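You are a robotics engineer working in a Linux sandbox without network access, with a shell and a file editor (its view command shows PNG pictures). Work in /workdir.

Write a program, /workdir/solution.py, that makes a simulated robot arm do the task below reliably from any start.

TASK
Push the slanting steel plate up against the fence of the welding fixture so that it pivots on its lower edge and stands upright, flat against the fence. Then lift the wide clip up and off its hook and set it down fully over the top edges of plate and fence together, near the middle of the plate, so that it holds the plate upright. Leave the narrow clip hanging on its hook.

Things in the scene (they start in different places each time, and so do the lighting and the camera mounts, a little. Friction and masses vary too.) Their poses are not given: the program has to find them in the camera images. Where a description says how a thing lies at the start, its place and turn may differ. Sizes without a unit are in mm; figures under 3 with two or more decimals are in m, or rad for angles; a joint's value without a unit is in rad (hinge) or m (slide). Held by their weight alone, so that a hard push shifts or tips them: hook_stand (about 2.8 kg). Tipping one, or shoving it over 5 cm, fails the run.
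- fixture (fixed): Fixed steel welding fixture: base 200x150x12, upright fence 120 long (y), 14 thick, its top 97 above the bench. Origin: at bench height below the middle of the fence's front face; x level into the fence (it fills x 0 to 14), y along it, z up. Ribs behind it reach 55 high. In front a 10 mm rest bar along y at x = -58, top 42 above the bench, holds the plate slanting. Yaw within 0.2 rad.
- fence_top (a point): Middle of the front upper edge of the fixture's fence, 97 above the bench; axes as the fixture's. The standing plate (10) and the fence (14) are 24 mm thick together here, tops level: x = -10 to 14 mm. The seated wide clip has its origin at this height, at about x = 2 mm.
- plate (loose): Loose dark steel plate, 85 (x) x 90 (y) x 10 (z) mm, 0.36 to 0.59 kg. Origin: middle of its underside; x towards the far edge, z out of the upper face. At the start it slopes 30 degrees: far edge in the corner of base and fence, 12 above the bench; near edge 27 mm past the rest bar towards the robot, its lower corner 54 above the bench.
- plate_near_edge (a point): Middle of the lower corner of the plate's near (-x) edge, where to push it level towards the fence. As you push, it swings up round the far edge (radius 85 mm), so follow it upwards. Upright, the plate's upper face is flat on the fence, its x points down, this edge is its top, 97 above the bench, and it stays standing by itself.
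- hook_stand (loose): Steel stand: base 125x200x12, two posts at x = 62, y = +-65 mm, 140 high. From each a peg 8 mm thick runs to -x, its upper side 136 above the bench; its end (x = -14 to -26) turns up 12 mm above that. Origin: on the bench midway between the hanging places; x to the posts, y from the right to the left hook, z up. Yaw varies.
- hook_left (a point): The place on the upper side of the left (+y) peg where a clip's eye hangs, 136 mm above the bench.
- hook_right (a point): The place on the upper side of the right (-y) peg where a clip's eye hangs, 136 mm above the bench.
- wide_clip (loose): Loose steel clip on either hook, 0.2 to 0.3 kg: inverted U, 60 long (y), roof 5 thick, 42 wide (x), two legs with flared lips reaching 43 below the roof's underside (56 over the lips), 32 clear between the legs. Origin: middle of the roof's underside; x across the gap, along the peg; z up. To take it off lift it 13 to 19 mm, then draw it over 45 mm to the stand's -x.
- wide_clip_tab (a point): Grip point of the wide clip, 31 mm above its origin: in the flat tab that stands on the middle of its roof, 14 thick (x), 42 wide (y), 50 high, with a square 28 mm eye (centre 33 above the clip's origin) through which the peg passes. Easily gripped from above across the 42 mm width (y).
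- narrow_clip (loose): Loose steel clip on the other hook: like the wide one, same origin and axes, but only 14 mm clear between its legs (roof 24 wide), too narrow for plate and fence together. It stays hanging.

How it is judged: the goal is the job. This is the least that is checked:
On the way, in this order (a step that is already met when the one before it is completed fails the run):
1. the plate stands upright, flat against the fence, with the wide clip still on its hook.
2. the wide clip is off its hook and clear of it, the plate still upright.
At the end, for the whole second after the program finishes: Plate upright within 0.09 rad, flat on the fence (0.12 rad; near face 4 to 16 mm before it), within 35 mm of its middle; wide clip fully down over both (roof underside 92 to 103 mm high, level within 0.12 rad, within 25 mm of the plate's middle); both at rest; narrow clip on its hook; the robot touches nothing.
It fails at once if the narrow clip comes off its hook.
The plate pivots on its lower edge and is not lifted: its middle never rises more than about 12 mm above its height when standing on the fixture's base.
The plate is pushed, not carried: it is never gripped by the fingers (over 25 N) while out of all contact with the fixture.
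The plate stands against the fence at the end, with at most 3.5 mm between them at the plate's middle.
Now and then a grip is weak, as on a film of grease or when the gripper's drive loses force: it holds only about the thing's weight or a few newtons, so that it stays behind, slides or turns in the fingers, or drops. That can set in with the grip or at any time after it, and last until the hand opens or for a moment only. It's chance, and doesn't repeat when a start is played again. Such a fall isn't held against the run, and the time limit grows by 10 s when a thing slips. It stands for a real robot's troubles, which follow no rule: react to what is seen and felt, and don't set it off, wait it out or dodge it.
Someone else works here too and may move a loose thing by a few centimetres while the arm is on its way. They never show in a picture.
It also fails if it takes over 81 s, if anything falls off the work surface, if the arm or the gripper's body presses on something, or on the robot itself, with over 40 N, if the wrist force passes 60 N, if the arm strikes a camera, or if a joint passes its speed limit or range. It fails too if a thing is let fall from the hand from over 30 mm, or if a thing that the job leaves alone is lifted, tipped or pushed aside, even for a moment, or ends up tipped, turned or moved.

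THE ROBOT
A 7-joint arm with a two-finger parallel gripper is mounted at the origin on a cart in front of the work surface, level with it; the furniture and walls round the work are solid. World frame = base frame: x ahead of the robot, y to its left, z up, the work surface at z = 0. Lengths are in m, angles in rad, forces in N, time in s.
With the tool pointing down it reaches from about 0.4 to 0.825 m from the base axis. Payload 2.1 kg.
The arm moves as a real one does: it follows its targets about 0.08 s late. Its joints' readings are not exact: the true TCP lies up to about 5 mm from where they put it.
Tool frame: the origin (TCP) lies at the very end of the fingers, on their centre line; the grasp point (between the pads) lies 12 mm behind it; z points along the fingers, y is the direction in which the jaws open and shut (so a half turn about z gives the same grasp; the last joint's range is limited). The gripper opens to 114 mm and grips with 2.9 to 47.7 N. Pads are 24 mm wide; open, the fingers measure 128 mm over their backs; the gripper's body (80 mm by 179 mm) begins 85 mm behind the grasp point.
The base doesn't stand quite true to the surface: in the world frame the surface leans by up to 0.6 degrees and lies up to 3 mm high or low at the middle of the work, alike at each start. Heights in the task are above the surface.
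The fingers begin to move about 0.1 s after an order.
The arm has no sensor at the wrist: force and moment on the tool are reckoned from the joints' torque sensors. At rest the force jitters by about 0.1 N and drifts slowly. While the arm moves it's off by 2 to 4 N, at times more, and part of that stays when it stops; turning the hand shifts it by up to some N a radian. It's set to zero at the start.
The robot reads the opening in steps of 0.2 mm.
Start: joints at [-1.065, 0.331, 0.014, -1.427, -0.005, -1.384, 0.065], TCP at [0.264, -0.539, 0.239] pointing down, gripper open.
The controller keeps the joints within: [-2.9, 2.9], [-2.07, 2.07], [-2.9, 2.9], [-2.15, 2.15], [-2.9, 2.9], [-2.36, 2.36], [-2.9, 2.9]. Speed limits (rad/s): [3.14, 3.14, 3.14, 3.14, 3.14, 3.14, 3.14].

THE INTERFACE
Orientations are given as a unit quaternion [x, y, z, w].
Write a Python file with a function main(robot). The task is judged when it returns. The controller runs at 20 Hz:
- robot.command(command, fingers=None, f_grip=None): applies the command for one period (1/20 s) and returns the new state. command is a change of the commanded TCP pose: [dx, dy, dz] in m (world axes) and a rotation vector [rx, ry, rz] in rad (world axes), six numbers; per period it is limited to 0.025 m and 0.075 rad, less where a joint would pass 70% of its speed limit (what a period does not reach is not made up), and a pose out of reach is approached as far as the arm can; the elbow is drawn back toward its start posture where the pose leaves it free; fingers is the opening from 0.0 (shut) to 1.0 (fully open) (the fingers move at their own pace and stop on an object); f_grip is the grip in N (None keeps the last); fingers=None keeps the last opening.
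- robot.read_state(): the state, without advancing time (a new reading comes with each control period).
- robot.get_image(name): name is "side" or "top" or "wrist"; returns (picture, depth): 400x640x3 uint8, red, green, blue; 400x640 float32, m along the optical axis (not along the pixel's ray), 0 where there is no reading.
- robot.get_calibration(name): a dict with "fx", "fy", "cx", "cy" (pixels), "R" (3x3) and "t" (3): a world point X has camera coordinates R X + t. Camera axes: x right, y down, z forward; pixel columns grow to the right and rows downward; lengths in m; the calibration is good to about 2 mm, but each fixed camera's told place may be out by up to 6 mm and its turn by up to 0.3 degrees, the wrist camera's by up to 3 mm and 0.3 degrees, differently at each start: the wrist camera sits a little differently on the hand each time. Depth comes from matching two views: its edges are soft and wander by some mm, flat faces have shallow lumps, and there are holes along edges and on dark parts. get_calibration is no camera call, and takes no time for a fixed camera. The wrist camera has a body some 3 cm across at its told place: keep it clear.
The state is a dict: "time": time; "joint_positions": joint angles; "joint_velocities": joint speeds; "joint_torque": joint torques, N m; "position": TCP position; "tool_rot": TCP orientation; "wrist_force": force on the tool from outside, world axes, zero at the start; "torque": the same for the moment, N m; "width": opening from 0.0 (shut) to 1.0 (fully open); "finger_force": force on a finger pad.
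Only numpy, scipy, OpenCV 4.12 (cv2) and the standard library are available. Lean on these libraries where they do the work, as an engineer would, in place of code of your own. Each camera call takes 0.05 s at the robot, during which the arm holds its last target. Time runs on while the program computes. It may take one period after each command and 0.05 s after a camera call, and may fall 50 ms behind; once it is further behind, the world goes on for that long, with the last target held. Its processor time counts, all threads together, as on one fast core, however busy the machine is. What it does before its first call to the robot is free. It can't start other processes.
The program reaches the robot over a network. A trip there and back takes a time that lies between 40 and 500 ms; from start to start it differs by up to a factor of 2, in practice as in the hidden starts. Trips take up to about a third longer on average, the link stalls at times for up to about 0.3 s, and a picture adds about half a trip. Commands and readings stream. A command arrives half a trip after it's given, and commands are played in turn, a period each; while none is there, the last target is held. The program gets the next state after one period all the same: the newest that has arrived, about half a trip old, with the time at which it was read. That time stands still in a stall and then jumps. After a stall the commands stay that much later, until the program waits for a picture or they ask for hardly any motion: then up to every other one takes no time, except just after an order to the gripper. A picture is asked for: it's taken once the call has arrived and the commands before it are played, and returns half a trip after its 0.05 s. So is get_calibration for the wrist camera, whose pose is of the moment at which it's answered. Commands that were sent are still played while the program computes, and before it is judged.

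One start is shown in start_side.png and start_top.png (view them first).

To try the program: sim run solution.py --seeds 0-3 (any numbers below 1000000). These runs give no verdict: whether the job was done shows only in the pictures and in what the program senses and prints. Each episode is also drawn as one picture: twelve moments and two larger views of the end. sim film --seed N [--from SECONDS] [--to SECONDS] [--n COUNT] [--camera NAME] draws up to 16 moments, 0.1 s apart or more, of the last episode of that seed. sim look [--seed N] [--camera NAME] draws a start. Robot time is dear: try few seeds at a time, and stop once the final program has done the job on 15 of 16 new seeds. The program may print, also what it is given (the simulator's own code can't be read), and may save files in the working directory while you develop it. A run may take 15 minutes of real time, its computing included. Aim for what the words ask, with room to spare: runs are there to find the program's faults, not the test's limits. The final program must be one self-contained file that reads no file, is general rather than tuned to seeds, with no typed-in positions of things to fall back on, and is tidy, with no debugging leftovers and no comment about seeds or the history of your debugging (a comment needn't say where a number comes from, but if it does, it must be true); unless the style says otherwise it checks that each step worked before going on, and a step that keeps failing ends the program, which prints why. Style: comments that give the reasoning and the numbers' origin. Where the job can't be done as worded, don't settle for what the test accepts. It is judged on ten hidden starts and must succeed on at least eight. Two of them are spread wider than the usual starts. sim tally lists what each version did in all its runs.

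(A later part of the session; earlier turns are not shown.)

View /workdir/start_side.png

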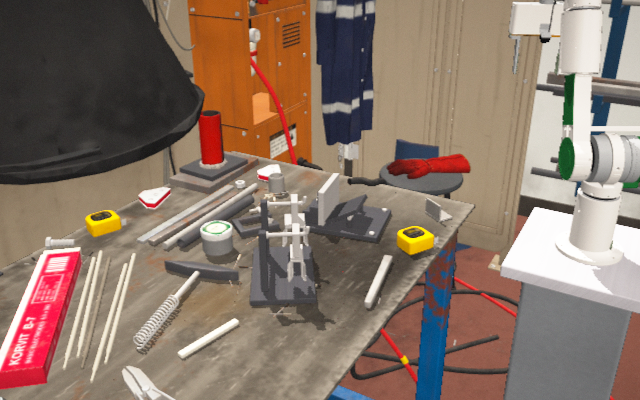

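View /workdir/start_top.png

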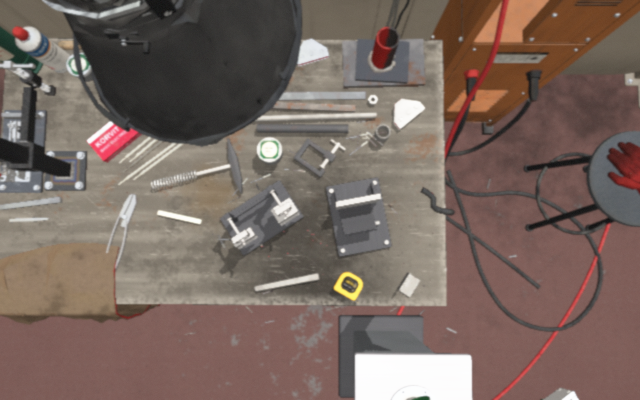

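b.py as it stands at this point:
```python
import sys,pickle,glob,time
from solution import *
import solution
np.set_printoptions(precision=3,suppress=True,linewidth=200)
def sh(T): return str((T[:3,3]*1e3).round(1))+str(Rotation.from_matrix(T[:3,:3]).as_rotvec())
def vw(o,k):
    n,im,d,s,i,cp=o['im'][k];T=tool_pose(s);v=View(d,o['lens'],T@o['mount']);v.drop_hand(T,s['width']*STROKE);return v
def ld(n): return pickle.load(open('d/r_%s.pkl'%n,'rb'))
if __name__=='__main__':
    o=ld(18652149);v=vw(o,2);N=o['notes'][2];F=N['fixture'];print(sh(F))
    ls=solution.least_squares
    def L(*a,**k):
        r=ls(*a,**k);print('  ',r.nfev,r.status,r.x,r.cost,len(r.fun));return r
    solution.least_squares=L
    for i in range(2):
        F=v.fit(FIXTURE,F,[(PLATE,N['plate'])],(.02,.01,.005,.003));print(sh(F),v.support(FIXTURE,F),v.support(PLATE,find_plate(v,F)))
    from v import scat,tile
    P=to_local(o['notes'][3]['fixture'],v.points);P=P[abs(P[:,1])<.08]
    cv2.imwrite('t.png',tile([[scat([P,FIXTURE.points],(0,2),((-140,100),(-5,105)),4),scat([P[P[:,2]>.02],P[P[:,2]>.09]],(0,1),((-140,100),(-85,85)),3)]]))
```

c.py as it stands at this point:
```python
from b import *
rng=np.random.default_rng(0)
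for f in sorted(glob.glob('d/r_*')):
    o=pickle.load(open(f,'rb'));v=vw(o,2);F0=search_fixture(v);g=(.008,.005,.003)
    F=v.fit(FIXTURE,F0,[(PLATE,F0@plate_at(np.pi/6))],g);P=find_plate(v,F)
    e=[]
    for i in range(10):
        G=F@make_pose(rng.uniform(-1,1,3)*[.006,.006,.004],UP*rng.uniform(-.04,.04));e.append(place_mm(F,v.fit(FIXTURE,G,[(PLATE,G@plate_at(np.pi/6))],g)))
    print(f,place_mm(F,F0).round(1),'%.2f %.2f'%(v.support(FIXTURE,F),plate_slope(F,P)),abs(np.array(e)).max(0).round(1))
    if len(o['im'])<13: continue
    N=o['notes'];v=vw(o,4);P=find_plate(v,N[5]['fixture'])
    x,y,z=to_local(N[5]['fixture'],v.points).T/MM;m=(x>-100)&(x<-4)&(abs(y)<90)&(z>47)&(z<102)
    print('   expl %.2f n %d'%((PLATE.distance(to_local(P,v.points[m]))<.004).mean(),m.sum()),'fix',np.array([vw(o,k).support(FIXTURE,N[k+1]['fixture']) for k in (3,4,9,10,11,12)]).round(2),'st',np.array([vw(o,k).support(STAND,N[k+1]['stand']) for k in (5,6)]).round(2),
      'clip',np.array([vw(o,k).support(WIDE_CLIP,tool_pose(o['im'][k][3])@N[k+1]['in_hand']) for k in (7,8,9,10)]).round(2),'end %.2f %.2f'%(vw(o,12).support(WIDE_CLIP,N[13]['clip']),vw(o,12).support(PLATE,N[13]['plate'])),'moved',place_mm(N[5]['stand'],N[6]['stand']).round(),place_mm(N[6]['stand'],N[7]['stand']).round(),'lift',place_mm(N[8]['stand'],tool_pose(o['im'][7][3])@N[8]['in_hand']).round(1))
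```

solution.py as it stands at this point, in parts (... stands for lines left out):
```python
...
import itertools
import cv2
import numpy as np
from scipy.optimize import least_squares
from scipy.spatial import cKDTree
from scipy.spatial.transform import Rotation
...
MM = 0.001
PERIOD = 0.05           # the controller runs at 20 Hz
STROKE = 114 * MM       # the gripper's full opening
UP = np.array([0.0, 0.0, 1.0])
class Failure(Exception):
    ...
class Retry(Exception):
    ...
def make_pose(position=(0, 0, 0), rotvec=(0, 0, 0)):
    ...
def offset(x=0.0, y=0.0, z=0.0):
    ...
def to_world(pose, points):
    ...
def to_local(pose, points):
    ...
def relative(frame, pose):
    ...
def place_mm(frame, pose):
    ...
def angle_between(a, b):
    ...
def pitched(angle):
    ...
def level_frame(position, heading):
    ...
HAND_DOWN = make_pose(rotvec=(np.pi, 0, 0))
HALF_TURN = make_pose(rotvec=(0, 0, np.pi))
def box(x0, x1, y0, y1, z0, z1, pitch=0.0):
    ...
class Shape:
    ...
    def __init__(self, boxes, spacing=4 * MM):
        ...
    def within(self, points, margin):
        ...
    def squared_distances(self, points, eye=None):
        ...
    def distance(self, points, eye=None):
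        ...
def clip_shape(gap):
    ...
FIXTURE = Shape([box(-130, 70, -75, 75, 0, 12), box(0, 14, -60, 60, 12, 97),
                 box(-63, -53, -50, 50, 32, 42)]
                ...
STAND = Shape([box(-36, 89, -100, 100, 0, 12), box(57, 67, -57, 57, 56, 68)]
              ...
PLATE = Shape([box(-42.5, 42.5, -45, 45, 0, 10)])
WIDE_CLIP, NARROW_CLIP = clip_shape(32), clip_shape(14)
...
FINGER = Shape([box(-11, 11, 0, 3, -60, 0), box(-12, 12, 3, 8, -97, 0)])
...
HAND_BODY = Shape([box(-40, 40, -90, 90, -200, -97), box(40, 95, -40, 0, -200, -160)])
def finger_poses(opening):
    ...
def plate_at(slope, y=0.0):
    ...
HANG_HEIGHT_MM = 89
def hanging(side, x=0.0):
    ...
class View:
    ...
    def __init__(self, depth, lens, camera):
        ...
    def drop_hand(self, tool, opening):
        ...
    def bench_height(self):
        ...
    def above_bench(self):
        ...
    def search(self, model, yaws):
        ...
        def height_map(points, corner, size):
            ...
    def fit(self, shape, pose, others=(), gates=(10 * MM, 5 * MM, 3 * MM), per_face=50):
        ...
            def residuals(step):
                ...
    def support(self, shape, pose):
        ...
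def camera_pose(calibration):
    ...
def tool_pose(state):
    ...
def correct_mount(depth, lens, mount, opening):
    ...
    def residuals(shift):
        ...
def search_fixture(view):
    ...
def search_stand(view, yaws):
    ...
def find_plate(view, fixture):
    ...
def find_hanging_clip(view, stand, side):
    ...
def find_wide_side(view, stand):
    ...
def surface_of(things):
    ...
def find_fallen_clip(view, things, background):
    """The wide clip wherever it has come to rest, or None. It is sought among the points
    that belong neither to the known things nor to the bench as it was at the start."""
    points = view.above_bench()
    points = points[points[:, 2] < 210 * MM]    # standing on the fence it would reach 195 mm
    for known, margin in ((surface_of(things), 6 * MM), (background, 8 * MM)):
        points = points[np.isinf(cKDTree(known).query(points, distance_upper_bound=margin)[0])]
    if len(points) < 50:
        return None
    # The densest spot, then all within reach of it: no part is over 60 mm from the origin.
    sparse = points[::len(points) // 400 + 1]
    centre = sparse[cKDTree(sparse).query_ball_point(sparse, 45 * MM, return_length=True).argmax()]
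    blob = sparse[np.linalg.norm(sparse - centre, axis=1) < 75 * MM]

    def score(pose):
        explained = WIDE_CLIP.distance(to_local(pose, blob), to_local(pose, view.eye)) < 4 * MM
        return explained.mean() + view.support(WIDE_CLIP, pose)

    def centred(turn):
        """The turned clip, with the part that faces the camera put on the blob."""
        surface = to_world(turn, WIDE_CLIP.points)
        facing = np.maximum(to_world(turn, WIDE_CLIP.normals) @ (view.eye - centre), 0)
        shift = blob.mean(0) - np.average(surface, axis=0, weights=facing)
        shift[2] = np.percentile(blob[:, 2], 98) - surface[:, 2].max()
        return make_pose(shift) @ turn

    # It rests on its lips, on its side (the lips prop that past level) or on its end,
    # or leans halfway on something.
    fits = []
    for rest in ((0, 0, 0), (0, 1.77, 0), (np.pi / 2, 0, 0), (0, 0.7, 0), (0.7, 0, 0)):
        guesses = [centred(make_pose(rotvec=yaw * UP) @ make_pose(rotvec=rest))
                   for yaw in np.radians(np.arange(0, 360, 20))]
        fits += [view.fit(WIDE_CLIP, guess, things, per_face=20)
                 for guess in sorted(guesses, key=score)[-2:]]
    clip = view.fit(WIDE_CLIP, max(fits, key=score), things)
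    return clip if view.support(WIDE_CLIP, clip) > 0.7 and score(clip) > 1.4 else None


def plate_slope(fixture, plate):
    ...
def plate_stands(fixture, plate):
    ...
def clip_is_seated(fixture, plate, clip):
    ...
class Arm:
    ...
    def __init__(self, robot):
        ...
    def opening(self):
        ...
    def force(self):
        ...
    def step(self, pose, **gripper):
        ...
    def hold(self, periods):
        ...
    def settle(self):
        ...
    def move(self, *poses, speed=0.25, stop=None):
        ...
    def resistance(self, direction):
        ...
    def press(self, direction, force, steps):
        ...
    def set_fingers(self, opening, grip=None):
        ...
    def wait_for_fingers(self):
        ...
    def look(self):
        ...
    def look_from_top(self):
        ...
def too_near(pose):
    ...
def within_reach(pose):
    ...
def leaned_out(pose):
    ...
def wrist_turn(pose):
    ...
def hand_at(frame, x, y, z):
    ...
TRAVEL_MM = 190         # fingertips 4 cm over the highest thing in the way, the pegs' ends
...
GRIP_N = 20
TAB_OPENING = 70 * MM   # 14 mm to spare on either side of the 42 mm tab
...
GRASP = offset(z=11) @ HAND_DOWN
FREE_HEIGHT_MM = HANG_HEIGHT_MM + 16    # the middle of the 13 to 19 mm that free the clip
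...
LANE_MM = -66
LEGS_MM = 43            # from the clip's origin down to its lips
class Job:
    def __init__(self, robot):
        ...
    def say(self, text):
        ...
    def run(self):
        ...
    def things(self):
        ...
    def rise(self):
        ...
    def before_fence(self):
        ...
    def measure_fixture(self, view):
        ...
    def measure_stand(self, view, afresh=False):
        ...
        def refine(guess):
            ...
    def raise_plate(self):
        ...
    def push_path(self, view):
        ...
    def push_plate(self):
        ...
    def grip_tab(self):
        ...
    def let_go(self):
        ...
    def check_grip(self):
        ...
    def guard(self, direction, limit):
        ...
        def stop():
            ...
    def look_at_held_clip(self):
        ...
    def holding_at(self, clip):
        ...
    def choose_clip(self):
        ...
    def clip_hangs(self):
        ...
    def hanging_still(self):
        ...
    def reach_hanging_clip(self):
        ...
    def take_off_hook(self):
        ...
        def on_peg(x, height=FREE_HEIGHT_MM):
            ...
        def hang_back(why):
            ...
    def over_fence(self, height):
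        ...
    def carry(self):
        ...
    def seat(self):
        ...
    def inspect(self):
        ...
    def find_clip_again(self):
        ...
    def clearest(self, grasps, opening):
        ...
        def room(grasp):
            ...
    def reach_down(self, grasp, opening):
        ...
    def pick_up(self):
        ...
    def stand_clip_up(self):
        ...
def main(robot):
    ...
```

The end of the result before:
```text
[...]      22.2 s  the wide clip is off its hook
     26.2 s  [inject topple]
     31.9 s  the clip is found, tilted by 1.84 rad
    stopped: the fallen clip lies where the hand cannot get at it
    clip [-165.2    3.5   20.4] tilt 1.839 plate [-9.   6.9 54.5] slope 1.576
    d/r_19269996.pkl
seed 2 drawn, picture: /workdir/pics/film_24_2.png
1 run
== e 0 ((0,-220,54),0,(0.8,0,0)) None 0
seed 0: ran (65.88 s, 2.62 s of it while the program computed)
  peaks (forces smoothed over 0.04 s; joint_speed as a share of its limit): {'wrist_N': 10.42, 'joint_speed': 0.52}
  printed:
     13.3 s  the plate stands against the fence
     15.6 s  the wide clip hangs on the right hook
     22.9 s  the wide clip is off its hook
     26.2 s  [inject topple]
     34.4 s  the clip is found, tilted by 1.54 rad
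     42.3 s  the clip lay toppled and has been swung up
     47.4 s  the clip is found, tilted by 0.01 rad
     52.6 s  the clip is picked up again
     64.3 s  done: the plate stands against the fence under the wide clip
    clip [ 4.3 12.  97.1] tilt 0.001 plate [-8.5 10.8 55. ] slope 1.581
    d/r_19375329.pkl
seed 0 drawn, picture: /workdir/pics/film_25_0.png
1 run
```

```bash
cd /workdir; python3 show.py 19269996 8 >/dev/null; cp t.png t2.png; python3 show.py 19375329 8
```

View /workdir/t.png

View /workdir/t2.png

```text
1 0.6 anchor [-0. -0. -0.] w 113.9 ff 0.0 None fix [595.  50.   0.] st [410. 430.   0.]
2 4.1 anchor [-2.  -4.   2.1] w 29.9 ff 0.0 None fix [586.6  48.7  -3.1] st [410. 430.   0.]
3 5.5 anchor [-1.6  2.4 -1. ] w 29.9 ff 0.0 None fix [586.1  49.7  -3.6] st [410. 430.   0.]
4 13.3 anchor [ 1.7 -1.3  0.9] w 29.9 ff 0.0 None fix [585.3  48.6  -3.2] st [410. 430.   0.]
5 15.6 anchor [ 0.2 -0.2  0. ] w 29.9 ff 0.0 None fix [585.3  48.6  -3.2] st [405.1 425.   -1.5]
6 17.1 anchor [ 0.  -0.6 -0.1] w 69.9 ff 0.0 (array([-0.,  0., 11.]), array([-0., -0.,  0.])) fix [585.3  48.6  -3.2] st [401.3 425.2  -1. ]
7 20.2 anchor [-0.4  1.  -0. ] w 42.1 ff 20.0 (array([ 1.2, -0.3, 10.7]), array([ 0.1, -0.2, -0.2])) fix [585.3  48.6  -3.2] st [401.3 425.2  -1. ]
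8 22.9 anchor [-0.5  0.6  0.3] w 42.1 ff 20.0 None fix [585.3  48.6  -3.2] st [401.3 425.2  -1. ]
9 30.6 anchor [-0.2 -0.9  0.1] w 69.9 ff 0.0 None fix [585.3  48.6  -3.2] st [401.3 425.2  -1. ]
10 32.4 anchor [ 0.8  0.8 -0.2] w 69.9 ff 0.0 None fix [585.3  48.6  -3.2] st [401.3 425.2  -1. ]
11 34.4 anchor [ 0.1 -0.8 -0. ] w 69.9 ff 0.0 None fix [585.3  48.6  -3.2] st [403.9 425.7  -1. ]
12 47.4 anchor [-0.  -0.2  0.2] w 69.9 ff 0.0 (array([ 0.,  0., 11.]), array([-0., -0.,  0.])) fix [585.3  48.6  -3.2] st [403.9 425.7  -1. ]
13 52.6 anchor [-1.3 -0.3 -0.3] w 42.1 ff 20.0 (array([ 1.5, -0.2, 10.3]), array([ 0. ,  0.8, -0.1])) fix [585.3  48.6  -3.2] st [403.9 425.7  -1. ]
14 55.7 anchor [ 1.   1.4 -1.2] w 42.1 ff 20.0 (array([ 1.5, -0.3, 10.3]), array([ 0.1,  0.8, -0.1])) fix [586.3  48.2  -2.2] st [403.9 425.7  -1. ]
15 57.2 anchor [ 0.2 -0.8  0.1] w 42.1 ff 20.0 (array([ 1.5, -0.6, 10.3]), array([ 0.4,  0.8, -0.1])) fix [586.   48.6  -2.5] st [403.9 425.7  -1. ]
16 60.8 anchor [1.  0.  2.2] w 42.1 ff 20.0 None fix [586.5  48.5  -2.4] st [403.9 425.7  -1. ]
17 64.3 anchor [ 0.9  0.4 -0.4] w 69.9 ff 0.0 None fix [586.3  48.3  -3. ] st [403.9 425.7  -1. ]
```

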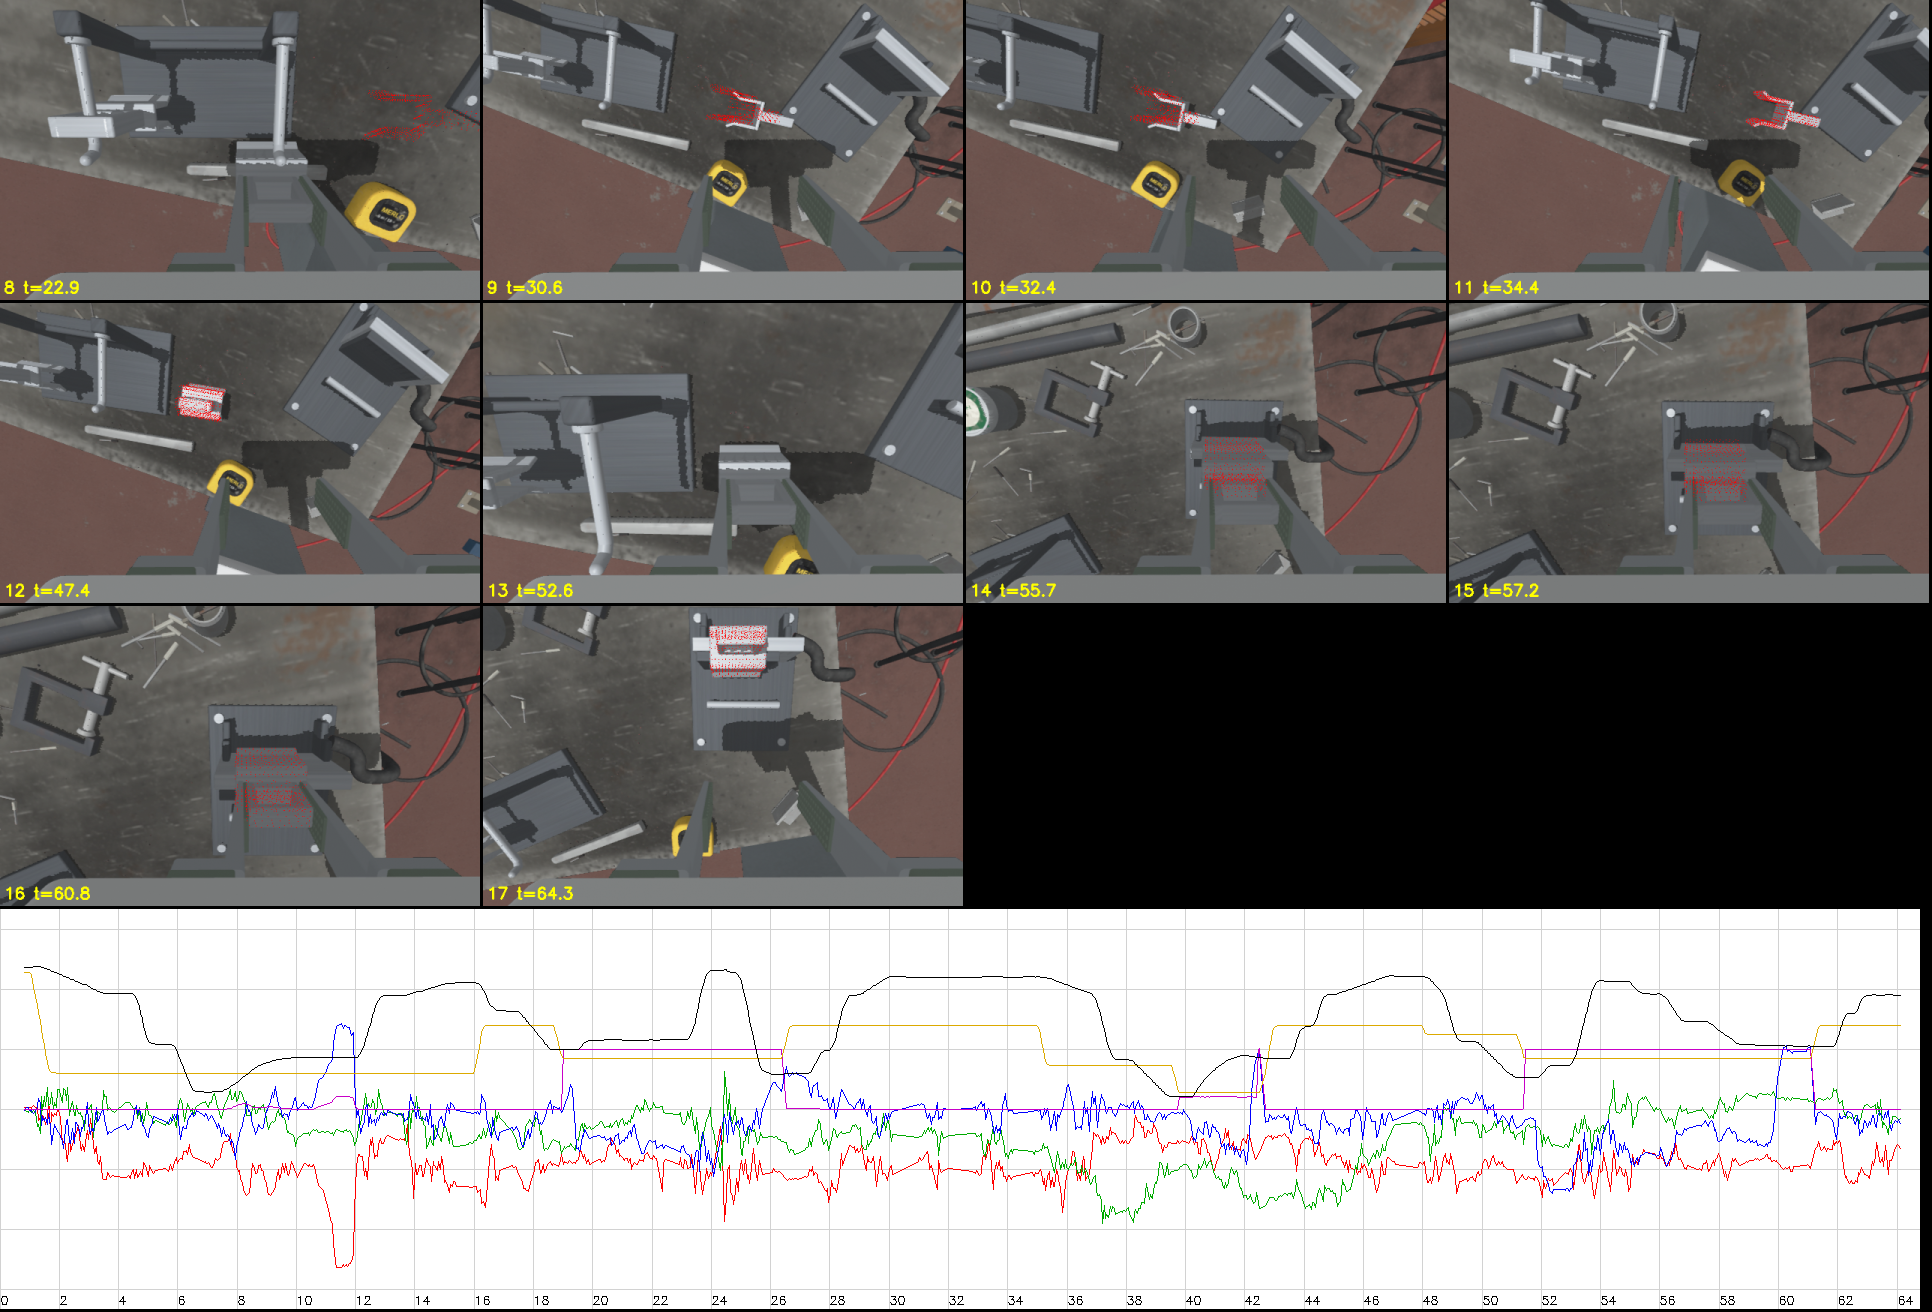

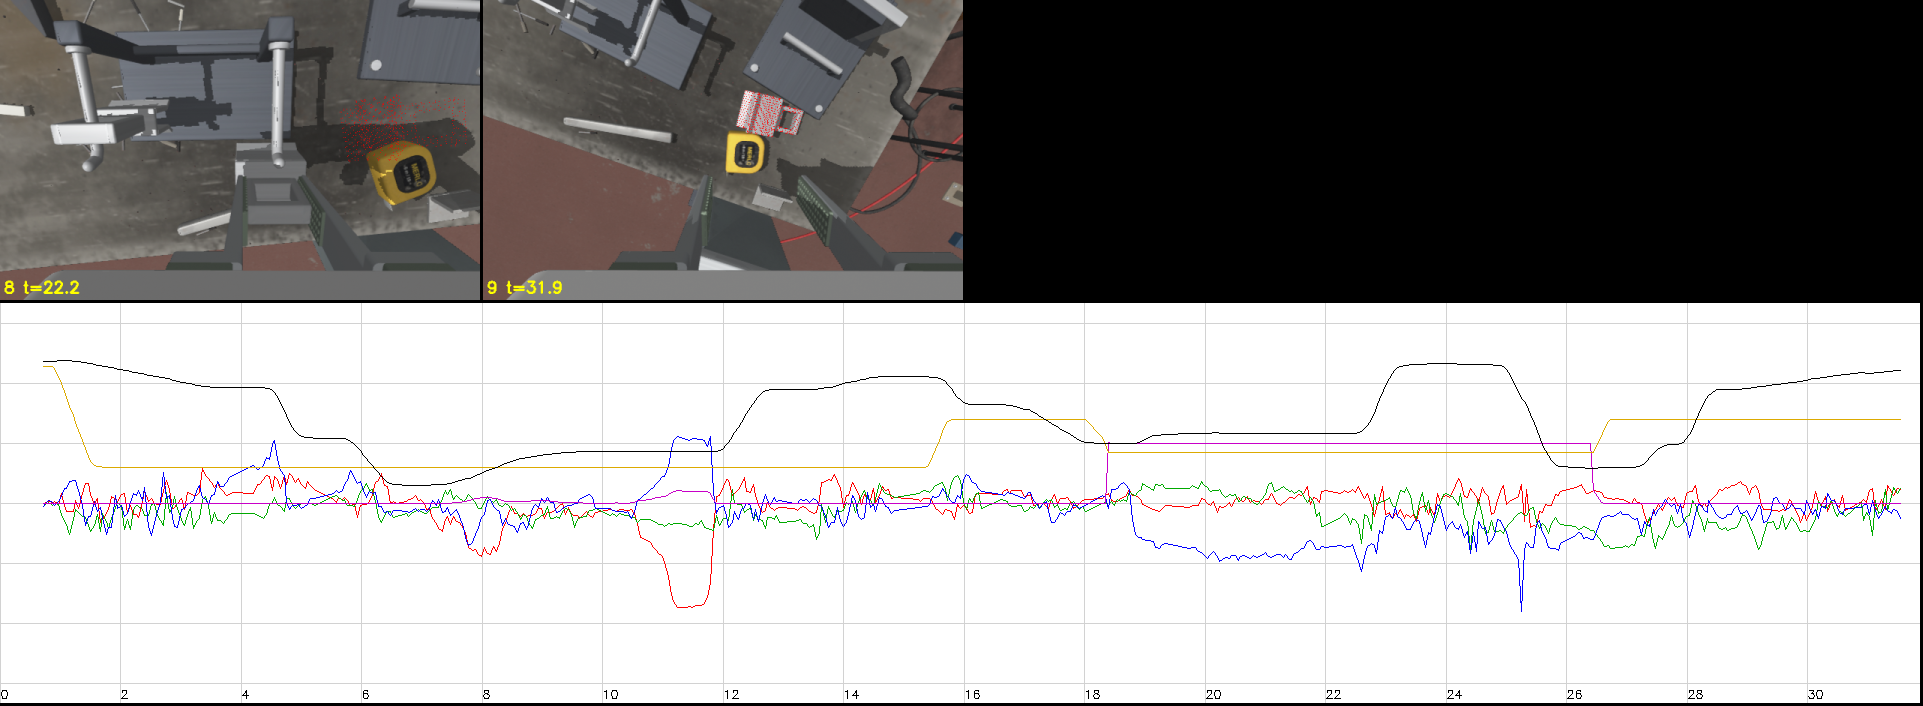

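```bash
cd /workdir; cat > c.py <<'E'
from b import *
import inspect
src=inspect.getsource(find_fallen_clip).replace("    return clip if","    print(len(points),len(blob),np.array([score(f) for f in fits]).round(2),'sup %.2f sc %.2f'%(view.support(WIDE_CLIP,clip),score(clip)),sh(clip))\n    return clip if")
exec(src)
for n,ks in ((19375329,(9,10,11,12)),(19269996,(9,)),(18933446,(9,)),(18999545,(9,)),(19118561,(9,))):
    o=ld(n);N=o['notes'];tv=View(o['im'][1][2],o['top'],camera_pose(o['top']));b=tv.points[abs(tv.points[:,2])<.22]
    for s,p in ((FIXTURE,N[2]['fixture']),(STAND,N[2]['stand'])): b=b[~s.within(to_local(p,b),.01)]
    b=b-tv.bench_height()*UP
    for k in ks:
        M=N[k+1];t=time.process_time();v=vw(o,k)
        find_fallen_clip(v,[(FIXTURE,M['fixture']),(PLATE,M['plate']),(STAND,M['stand']),(NARROW_CLIP,M['stand']@hanging(-M['side']))],b);print('   t',time.process_time()-t)
c=find_hanging_clip(v,M['stand'],M['side']);print(sh(relative(M['stand'],c)),v.support(WIDE_CLIP,c))
E
OPENBLAS_NUM_THREADS=1 python3 c.py
```

```text
931 167 [0.64 0.64 0.73 0.62 1.59 1.59 0.45 0.4  1.45 0.87] sup 0.63 sc 1.60 [453.6 184.4  28.5][1.544 0.147 0.177]
   t 0.621216075
1164 194 [0.53 0.56 0.57 0.67 1.66 1.67 0.41 0.47 1.65 1.63] sup 0.69 sc 1.68 [454.2 184.9  29.6][1.532 0.153 0.158]
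   t 0.6656869489999999
1207 182 [0.94 0.94 0.64 0.61 1.88 1.88 0.71 0.44 0.65 0.63] sup 0.90 sc 1.88 [455.6 184.   28.9][1.533 0.182 0.169]
   t 0.6427997309999998
1378 220 [1.88 1.88 0.67 0.65 0.9  0.7  0.53 0.43 1.07 1.66] sup 0.93 sc 1.93 [435.4 268.   41.3][ 0.002 -0.007  0.223]
   t 0.6966864720000001
2307 230 [0.64 0.61 1.9  1.89 0.76 0.77 0.77 1.   0.86 0.83] sup 0.93 sc 1.89 [452.5 122.6  18.9][ 1.293  1.481 -0.994]
   t 0.7297738090000001
1615 191 [1.46 1.46 0.71 0.69 0.57 0.56 0.47 0.49 1.18 0.95] sup 0.63 sc 1.39 [392.1 261.   41.7][0.009 0.081 0.316]
   t 0.6537772869999996
2113 179 [1.89 1.89 0.71 0.85 0.67 0.58 0.52 0.46 0.63 1.89] sup 0.93 sc 1.89 [548.8  51.9  53.2][ 0.011  0.006 -0.019]
   t 0.6534733680000002
1109 291 [1.5  1.47 0.75 0.75 0.72 0.83 0.53 0.56 0.95 0.76] sup 0.74 sc 1.73 [450.6 397.7  84.7][-0.025  0.009 -0.143]
   t 0.6450685400000005
[-0.3 70.3 88.9][-0.031  0.008 -0.14 ] 0.7439024390243902
```

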